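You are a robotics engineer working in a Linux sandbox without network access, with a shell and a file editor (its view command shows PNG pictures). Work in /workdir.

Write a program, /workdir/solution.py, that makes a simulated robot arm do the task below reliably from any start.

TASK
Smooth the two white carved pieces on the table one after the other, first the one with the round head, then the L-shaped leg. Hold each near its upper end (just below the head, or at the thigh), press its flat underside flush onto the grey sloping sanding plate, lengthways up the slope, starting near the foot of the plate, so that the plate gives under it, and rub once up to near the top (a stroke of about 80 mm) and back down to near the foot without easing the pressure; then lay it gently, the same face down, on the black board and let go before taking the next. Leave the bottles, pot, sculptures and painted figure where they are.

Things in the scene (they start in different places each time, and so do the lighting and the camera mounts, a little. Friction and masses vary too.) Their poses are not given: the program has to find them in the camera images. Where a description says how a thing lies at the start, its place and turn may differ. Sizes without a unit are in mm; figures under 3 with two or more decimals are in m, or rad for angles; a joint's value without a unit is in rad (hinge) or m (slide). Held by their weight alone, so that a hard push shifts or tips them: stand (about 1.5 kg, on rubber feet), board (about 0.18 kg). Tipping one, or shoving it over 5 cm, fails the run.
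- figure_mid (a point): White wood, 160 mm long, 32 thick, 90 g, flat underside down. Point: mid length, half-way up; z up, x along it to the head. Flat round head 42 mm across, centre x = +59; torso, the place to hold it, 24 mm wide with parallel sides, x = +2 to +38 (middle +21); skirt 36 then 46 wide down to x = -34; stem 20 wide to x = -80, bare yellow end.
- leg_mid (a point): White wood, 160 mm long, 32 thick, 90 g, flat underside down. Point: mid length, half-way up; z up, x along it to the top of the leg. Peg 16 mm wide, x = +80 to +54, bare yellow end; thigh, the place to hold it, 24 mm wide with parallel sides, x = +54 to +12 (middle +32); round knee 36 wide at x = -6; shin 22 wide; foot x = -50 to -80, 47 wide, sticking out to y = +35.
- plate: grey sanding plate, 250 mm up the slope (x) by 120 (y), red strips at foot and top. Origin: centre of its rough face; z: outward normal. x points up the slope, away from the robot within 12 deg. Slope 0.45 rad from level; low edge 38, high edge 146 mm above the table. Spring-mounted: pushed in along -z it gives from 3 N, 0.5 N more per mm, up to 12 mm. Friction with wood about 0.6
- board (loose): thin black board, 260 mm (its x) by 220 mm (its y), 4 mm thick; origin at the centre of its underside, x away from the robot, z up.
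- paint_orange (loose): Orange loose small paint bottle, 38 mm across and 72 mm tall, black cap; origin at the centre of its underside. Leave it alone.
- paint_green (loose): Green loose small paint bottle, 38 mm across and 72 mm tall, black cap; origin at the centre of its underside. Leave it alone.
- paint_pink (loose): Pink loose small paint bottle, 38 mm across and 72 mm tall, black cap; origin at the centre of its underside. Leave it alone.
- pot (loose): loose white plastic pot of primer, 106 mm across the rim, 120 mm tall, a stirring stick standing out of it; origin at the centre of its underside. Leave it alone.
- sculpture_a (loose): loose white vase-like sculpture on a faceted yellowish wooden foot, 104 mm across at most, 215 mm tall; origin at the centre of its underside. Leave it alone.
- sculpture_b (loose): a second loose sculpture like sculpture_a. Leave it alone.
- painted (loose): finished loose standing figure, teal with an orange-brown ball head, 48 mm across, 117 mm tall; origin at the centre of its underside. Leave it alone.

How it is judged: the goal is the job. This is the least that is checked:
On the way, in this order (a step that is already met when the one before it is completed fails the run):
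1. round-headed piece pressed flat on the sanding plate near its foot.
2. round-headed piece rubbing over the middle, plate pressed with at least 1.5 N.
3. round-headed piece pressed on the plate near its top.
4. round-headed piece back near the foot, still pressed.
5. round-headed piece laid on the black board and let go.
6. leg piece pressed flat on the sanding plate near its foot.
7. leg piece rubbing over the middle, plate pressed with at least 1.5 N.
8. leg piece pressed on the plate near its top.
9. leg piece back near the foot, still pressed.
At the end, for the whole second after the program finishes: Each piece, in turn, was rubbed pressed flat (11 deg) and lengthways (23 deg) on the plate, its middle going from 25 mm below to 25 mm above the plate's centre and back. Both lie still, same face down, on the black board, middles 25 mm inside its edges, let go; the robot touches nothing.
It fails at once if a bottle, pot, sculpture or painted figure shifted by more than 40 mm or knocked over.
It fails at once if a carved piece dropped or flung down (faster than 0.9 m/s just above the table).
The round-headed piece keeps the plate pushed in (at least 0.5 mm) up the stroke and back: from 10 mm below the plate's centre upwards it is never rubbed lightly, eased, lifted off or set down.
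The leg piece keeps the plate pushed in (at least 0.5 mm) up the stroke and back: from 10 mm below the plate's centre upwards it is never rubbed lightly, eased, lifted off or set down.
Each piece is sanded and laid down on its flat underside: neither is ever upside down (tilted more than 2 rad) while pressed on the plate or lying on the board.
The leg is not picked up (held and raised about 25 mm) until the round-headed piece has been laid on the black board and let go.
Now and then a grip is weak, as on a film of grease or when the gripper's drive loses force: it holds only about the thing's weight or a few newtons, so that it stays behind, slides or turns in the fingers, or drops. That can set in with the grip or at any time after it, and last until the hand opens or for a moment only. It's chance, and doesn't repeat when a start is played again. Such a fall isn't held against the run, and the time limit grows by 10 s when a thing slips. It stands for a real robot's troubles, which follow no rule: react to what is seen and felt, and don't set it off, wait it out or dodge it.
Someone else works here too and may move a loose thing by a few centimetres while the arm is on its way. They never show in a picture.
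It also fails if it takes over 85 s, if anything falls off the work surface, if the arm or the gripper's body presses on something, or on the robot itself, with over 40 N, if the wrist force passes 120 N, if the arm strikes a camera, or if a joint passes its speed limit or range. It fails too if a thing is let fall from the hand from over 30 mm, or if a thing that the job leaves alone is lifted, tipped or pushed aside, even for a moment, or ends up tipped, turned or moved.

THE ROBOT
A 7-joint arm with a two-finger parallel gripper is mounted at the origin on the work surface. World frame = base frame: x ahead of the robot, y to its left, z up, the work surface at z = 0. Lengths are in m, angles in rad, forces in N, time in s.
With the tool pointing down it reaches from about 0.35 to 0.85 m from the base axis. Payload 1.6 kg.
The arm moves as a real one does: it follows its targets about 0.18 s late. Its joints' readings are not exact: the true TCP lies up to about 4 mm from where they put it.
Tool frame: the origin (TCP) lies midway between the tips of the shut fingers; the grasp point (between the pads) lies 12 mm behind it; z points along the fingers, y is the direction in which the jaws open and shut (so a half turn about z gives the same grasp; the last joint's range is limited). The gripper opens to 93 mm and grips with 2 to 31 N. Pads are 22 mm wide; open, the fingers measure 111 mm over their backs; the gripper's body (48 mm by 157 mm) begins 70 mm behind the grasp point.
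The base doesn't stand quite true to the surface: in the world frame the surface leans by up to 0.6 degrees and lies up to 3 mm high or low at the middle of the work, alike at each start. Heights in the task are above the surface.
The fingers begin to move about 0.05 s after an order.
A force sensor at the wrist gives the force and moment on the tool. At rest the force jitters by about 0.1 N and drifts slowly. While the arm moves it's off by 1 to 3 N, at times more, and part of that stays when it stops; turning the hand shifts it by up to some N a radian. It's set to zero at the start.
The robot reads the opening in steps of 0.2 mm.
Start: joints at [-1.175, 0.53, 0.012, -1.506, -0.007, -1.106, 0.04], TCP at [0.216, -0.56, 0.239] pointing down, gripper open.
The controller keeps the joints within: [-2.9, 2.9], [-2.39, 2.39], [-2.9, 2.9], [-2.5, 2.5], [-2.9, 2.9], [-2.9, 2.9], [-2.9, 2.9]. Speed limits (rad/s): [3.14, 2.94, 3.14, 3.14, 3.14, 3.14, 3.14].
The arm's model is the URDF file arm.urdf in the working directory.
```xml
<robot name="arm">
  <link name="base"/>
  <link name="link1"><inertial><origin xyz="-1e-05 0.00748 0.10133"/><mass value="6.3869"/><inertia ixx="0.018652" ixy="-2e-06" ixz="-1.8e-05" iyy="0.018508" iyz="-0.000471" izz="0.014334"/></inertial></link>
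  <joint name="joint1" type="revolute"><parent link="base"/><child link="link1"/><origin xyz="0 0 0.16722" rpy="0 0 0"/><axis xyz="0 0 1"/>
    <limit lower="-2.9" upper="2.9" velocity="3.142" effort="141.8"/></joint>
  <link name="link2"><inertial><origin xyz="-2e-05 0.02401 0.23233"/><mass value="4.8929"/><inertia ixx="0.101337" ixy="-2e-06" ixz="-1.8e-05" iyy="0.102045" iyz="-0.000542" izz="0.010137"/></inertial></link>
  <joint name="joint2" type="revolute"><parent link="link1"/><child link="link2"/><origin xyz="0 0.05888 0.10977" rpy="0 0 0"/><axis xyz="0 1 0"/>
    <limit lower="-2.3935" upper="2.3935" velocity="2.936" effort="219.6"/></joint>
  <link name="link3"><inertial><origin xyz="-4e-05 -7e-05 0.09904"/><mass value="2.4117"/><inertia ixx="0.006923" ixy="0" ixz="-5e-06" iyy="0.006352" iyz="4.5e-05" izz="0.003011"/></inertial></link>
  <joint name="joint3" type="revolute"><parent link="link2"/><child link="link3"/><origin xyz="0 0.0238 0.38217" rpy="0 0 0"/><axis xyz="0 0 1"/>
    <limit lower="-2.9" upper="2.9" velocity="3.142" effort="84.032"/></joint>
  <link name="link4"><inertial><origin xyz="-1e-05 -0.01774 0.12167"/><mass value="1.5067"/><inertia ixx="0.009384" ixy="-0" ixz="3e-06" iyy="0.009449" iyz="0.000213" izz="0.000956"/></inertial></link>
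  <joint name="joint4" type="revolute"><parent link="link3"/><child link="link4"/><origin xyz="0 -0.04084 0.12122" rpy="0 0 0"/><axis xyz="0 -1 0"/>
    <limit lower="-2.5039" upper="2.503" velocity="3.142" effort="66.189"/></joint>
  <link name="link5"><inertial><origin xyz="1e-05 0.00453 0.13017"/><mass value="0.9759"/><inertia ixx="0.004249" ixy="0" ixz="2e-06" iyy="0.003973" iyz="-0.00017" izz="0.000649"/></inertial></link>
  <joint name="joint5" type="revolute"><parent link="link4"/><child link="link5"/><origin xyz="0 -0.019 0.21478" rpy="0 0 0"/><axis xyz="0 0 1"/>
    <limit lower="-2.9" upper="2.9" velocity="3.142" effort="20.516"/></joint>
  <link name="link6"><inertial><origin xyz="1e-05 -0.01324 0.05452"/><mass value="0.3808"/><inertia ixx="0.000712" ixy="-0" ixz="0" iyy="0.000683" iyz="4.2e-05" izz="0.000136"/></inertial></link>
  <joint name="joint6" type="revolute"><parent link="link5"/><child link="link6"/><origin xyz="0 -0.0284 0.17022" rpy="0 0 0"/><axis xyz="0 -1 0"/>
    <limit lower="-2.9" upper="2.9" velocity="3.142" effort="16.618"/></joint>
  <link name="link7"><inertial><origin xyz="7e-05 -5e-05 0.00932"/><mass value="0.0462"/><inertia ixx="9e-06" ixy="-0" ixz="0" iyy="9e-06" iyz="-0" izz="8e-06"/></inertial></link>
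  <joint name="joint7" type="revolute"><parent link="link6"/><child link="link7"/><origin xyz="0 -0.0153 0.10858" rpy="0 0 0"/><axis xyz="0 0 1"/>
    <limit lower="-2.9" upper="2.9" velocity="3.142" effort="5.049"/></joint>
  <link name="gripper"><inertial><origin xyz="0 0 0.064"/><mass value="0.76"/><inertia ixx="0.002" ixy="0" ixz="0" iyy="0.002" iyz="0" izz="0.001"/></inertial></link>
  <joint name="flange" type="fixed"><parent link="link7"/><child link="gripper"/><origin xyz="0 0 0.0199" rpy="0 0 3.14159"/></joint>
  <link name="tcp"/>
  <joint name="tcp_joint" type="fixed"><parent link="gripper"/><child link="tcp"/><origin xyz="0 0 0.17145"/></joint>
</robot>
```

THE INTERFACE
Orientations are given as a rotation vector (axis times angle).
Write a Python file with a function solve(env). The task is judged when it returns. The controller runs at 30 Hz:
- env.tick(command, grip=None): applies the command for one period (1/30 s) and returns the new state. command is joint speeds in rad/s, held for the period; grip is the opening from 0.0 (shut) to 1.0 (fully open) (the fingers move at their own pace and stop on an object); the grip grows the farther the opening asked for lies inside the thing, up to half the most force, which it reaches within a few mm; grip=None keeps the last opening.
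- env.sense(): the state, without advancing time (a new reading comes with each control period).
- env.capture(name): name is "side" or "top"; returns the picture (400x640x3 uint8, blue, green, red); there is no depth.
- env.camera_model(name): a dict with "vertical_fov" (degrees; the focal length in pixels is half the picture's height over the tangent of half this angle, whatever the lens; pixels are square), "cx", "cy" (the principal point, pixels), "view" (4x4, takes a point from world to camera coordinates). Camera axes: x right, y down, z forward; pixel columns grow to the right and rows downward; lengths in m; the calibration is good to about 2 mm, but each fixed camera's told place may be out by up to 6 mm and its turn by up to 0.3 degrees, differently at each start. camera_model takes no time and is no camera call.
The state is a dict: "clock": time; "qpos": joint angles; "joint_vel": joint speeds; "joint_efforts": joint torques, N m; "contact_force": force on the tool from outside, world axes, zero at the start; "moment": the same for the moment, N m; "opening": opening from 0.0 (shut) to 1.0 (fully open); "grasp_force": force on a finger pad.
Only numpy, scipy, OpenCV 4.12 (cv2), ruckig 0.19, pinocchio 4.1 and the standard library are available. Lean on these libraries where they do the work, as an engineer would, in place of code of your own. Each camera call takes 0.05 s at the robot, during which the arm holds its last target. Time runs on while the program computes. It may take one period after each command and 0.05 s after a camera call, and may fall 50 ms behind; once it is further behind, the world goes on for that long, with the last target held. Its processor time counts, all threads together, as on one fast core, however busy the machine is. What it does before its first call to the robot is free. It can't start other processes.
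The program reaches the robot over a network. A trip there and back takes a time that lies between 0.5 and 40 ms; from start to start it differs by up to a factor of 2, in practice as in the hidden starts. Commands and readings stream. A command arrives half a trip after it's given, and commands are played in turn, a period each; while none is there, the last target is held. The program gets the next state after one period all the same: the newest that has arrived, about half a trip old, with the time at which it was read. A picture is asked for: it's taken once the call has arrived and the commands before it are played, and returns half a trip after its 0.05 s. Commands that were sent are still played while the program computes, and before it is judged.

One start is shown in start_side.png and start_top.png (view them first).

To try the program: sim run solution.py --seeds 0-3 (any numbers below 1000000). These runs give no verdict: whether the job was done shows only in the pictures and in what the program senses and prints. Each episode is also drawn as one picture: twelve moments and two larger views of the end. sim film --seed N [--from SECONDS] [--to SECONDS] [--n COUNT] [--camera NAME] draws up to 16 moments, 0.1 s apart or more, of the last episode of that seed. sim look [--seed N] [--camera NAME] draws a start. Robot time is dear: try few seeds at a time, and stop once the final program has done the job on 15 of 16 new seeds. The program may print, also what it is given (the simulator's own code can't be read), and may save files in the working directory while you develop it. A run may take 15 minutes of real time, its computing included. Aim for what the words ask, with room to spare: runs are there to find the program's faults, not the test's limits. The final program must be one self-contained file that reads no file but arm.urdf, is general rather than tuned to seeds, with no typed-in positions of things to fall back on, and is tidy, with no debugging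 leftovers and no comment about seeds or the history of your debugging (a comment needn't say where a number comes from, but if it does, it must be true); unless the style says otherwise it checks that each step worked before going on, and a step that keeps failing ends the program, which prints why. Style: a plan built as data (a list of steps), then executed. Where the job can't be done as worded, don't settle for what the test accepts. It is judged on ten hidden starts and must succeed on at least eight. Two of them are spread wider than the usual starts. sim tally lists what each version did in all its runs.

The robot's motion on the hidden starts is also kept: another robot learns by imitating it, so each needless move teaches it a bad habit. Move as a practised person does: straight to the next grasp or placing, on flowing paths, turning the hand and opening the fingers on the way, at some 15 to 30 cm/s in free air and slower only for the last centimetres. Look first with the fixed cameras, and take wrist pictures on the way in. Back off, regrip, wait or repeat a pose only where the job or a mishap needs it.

View /workdir/start_side.png

View /workdir/start_top.png

```bash
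cd /workdir; ls -la; sim --help; sim run --help; sim look --help; sim film --help; nproc; python3 -c "import sys;print(sys.version)"
```

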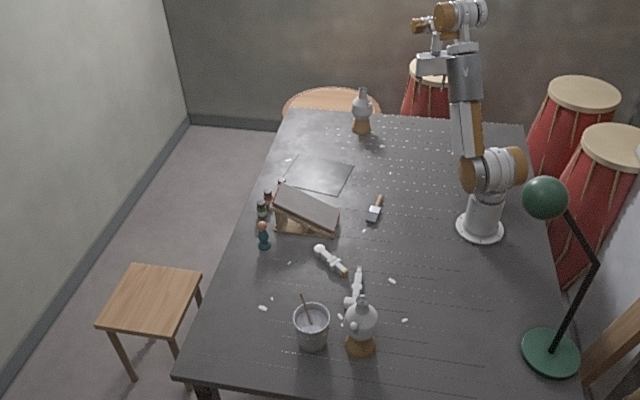

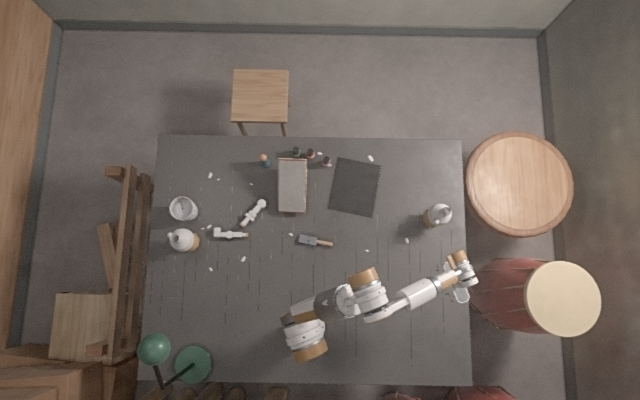

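```text
total 688
drwxr-xr-x  3 agent agent   4096 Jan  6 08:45 .
drwxr-xr-x 23 root  root    4096 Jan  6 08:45 ..
-rw-r--r--  1 agent agent   3467 Jan  1  1970 arm.urdf
drwxr-xr-x  2 agent agent   4096 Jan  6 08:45 pics
-rw-r--r--  1 agent agent 362095 Jan  1  1970 start_side.png
-rw-r--r--  1 agent agent 319662 Jan  1  1970 start_top.png
usage: sim [-h] {run,look,film,tally} ...

positional arguments:
  {run,look,film,tally}

options:
  -h, --help            show this help message and exit
usage: sim run [-h] [--seeds SEEDS] [--film] program

positional arguments:
  program

options:
  -h, --help     show this help message and exit
  --seeds SEEDS
  --film
usage: sim look [-h] [--seed SEED] [--camera CAMERA]

options:
  -h, --help       show this help message and exit
  --seed SEED
  --camera CAMERA
usage: sim film [-h] [--seed SEED] [--from START] [--to STOP] [--n N]
                [--camera CAMERA]

options:
  -h, --help       show this help message and exit
  --seed SEED
  --from START
  --to STOP
  --n N
  --camera CAMERA
4
3.13.15 (main, Aug  5 2026, 12:25:43) [GCC 15.3.0]
```

```bash
cd /workdir; cat arm.urdf | head -5; ls pics; sim look --seed 1; sim look --seed 2 --camera top; ls pics; sim tally
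python3 -c "
import cv2
for n,(x0,y0,x1,y1) in dict(top=(150,130,470,290),side=(220,120,460,370)).items():
    im=cv2.imread(f'start_{n}.png');print(im.shape)
    cv2.imwrite(f'/tmp/z_{n}.png',cv2.resize(im[y0:y1,x0:x1],None,fx=5,fy=5,interpolation=cv2.INTER_CUBIC))
"
```

View /tmp/z_top.png

View /tmp/z_side.png

```text
<robot name="arm">
  <link name="base"/>
  <link name="link1"><inertial><origin xyz="-1e-05 0.00748 0.10133"/><mass value="6.3869"/><inertia ixx="0.018652" ixy="-2e-06" ixz="-1.8e-05" iyy="0.018508" iyz="-0.000471" izz="0.014334"/></inertial></link>
  <joint name="joint1" type="revolute"><parent link="base"/><child link="link1"/><origin xyz="0 0 0.16722" rpy="0 0 0"/><axis xyz="0 0 1"/>
    <limit lower="-2.9" upper="2.9" velocity="3.142" effort="141.8"/></joint>
picture: /workdir/pics/look_1.png
picture: /workdir/pics/look_2.png
look_1.png
look_2.png
no runs yet
(400, 640, 3)
(400, 640, 3)
```

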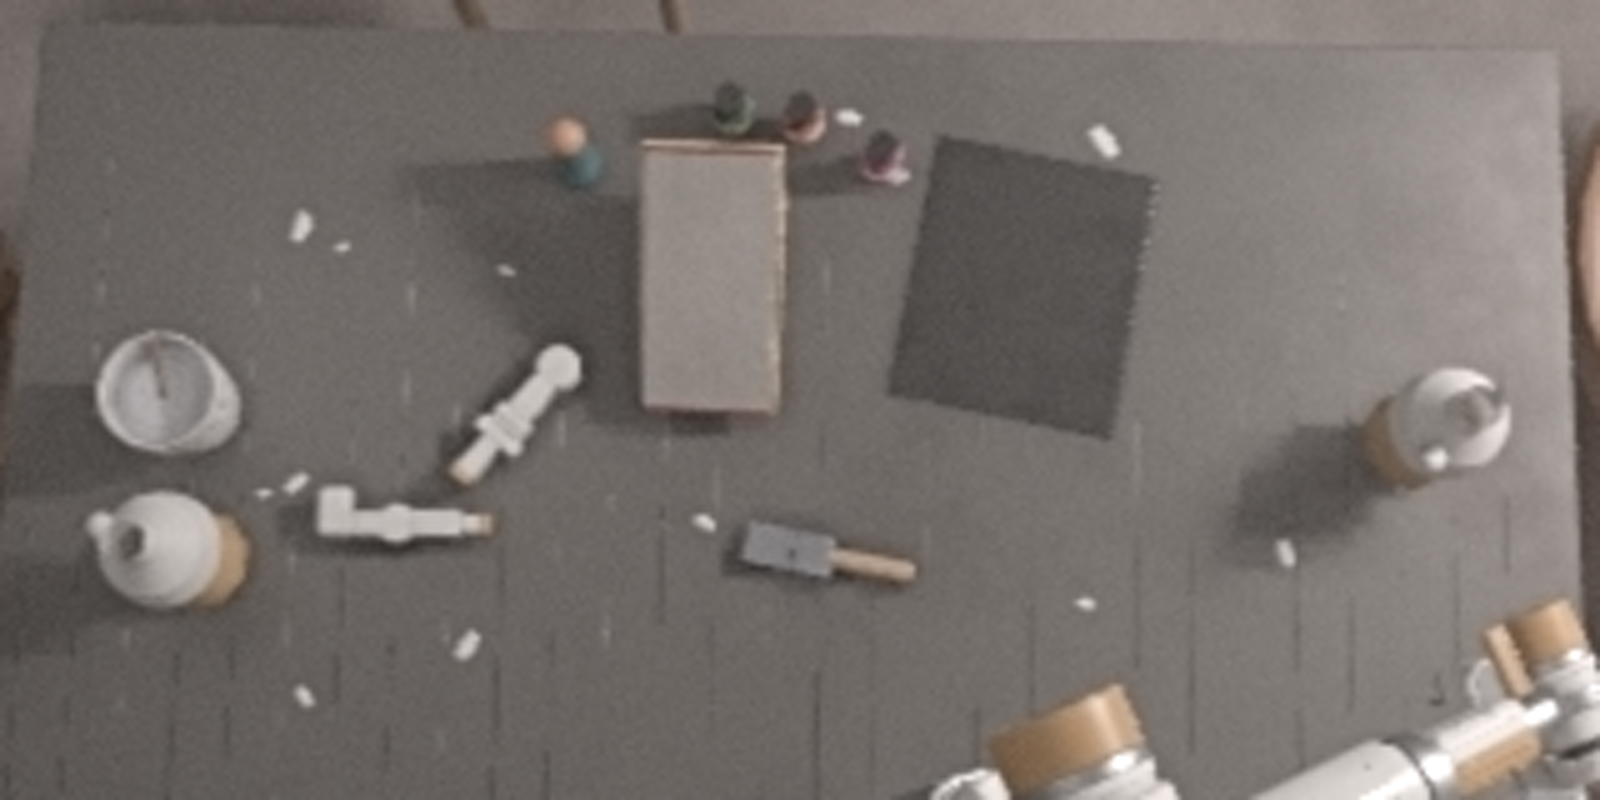

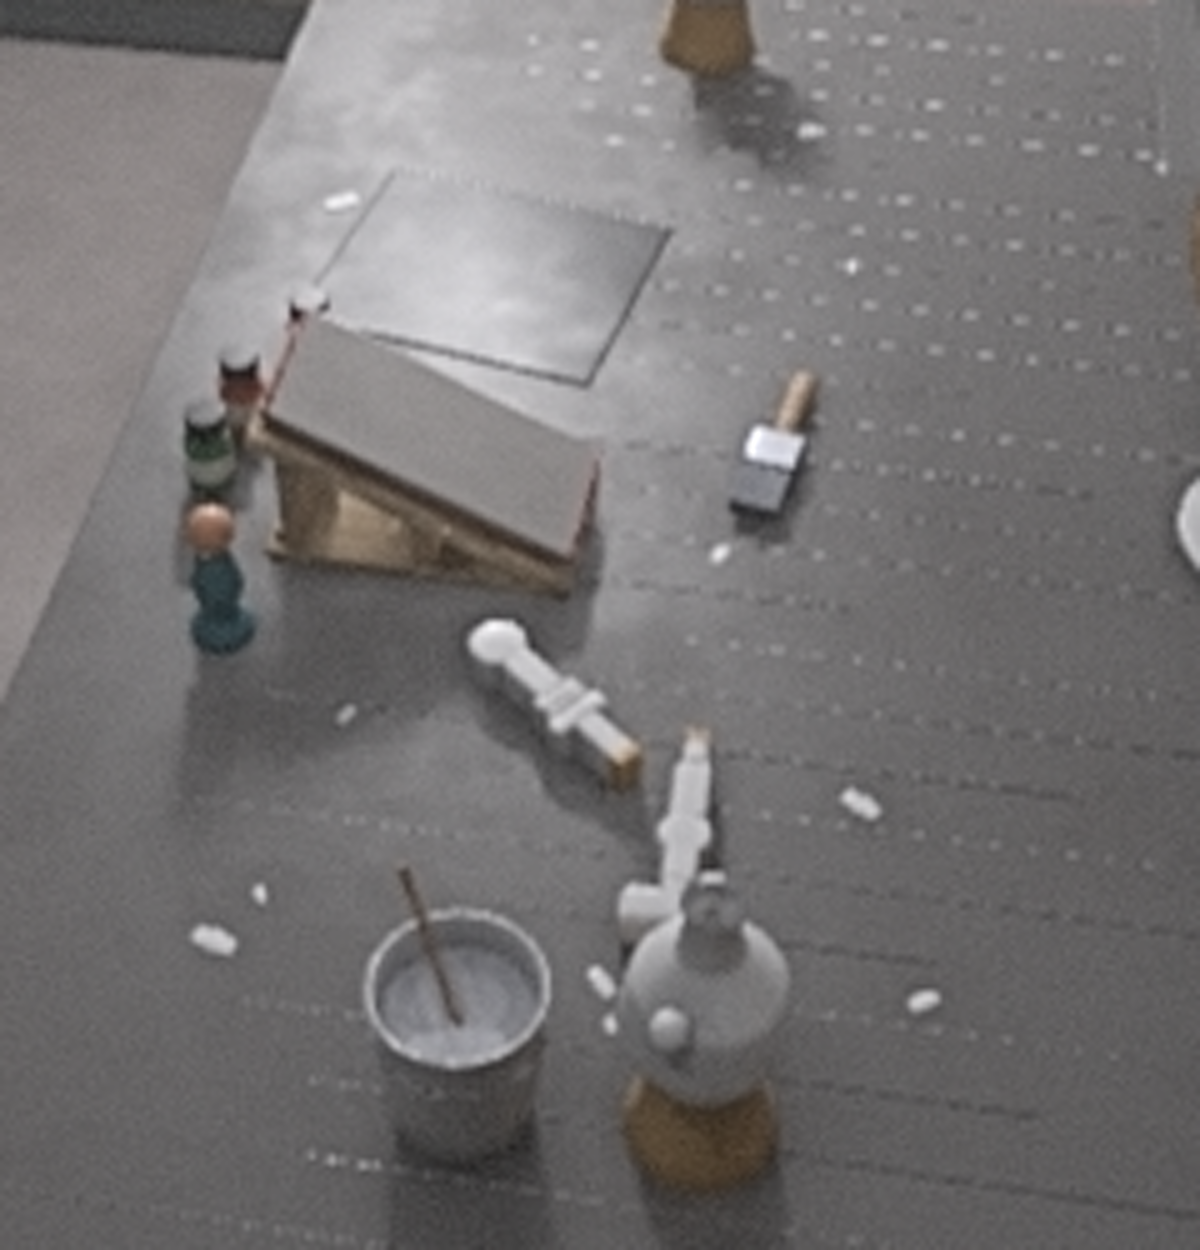

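```bash
cd /workdir; mkdir -p data; cat > grab.py <<'E'
import numpy as np, pickle, os, glob
def solve(env):
    d={'state':env.sense()}
    for n in ('top','side'):
        d[n]=[env.capture(n) for _ in range(2)]; d[n+'_m']=env.camera_model(n)
    k=len(glob.glob('data/g_*.pkl'))
    import hashlib
    h=hashlib.md5(d['top'][0].tobytes()).hexdigest()[:6]
    pickle.dump(d,open(f'data/g_{h}.pkl','wb'))
    np.set_printoptions(precision=4,suppress=True)
    print(h,d['state'],d['top_m'],d['side_m'], env.sense()['clock'])
E
time sim run grab.py --seeds 0-1; ls data pics
```

View /workdir/pics/look_1.png

```text
seed 0: ran (1.56 s)
  peaks (forces smoothed over 0.04 s; joint_speed as a share of its limit): {'wrist_N': 0.03, 'joint_speed': 0.0}
  printed:
    457a84 {'clock': 0.0, 'qpos': array([-1.1748,  0.5299,  0.0119, -1.5062, -0.0066, -1.1062,  0.0405]), 'joint_vel': array([-0.002 , -0.001 , -0.0019, -0.0001,  0.0014,  0.003 , -0.0002]), 'joint_efforts': array([ -0.1695, -31.2702,  -1.3171,   8.6512,  -0.4262,   0.0179,
             0.0116]), 'contact_force': array([0., 0., 0.]), 'moment': array([-0.0026, -0.0017, -0.0039]), 'grasp_force': 0.0, 'opening': 1.0005578202102552} {'vertical_fov': 50.81648110894888, 'cx': 314.22116627740195, 'cy': 197.52397560376036, 'view': array([[-0.0073, -1.    , -0.0023, -0.0231],
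           [-0.9802,  0.0076, -0.198 ,  0.6023],
           [ 0.198 ,  0.0008, -0.9802,  1.89  ],
           [ 0.    ,  0.    ,  0.    ,  1.    ]])} {'vertical_fov': 44.021025644585094, 'cx': 320.2444055969647, 'cy': 194.02620883405075, 'view': array([[-0.9798, -0.1998,  0.0106,  0.5791],
           [-0.1359,  0.6255, -0.7683,  0.1555],
           [ 0.1469, -0.7542, -0.64  ,  1.8279],
           [ 0.    ,  0.    ,  0.    ,  1.    ]])} 0.25
seed 1: ran (1.55 s)
  peaks (forces smoothed over 0.04 s; joint_speed as a share of its limit): {'wrist_N': 0.03, 'joint_speed': 0.0}
  printed:
    d7e635 {'clock': 0.0, 'qpos': array([-1.1748,  0.5299,  0.0119, -1.5062, -0.0066, -1.1061,  0.0404]), 'joint_vel': array([-0.0017, -0.0002,  0.002 ,  0.0016,  0.0017,  0.0014,  0.0004]), 'joint_efforts': array([ -0.1678, -31.2576,  -1.3111,   8.6662,  -0.415 ,   0.0228,
             0.0114]), 'contact_force': array([0., 0., 0.]), 'moment': array([ 0.0038, -0.0088,  0.0026]), 'grasp_force': 0.0, 'opening': 1.0005578202102552} {'vertical_fov': 50.81648110894888, 'cx': 314.22116627740195, 'cy': 197.52397560376036, 'view': array([[-0.033 , -0.9994, -0.0117,  0.0113],
           [-0.9788,  0.0347, -0.2021,  0.5976],
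           [ 0.2024,  0.0048, -0.9793,  1.9114],
           [ 0.    ,  0.    ,  0.    ,  1.    ]])} {'vertical_fov': 44.021025644585094, 'cx': 320.2444055969647, 'cy': 194.02620883405075, 'view': array([[-0.9851, -0.1706, -0.0218,  0.5839],
           [-0.0931,  0.636 , -0.7661,  0.1263],
           [ 0.1445, -0.7526, -0.6424,  1.8496],
           [ 0.    ,  0.    ,  0.    ,  1.    ]])} 0.25
2 run
data:
g_457a84.pkl
g_d7e635.pkl

pics:
look_1.png
look_2.png

real	0m2.702s
user	0m0.026s
sys	0m0.007s
```

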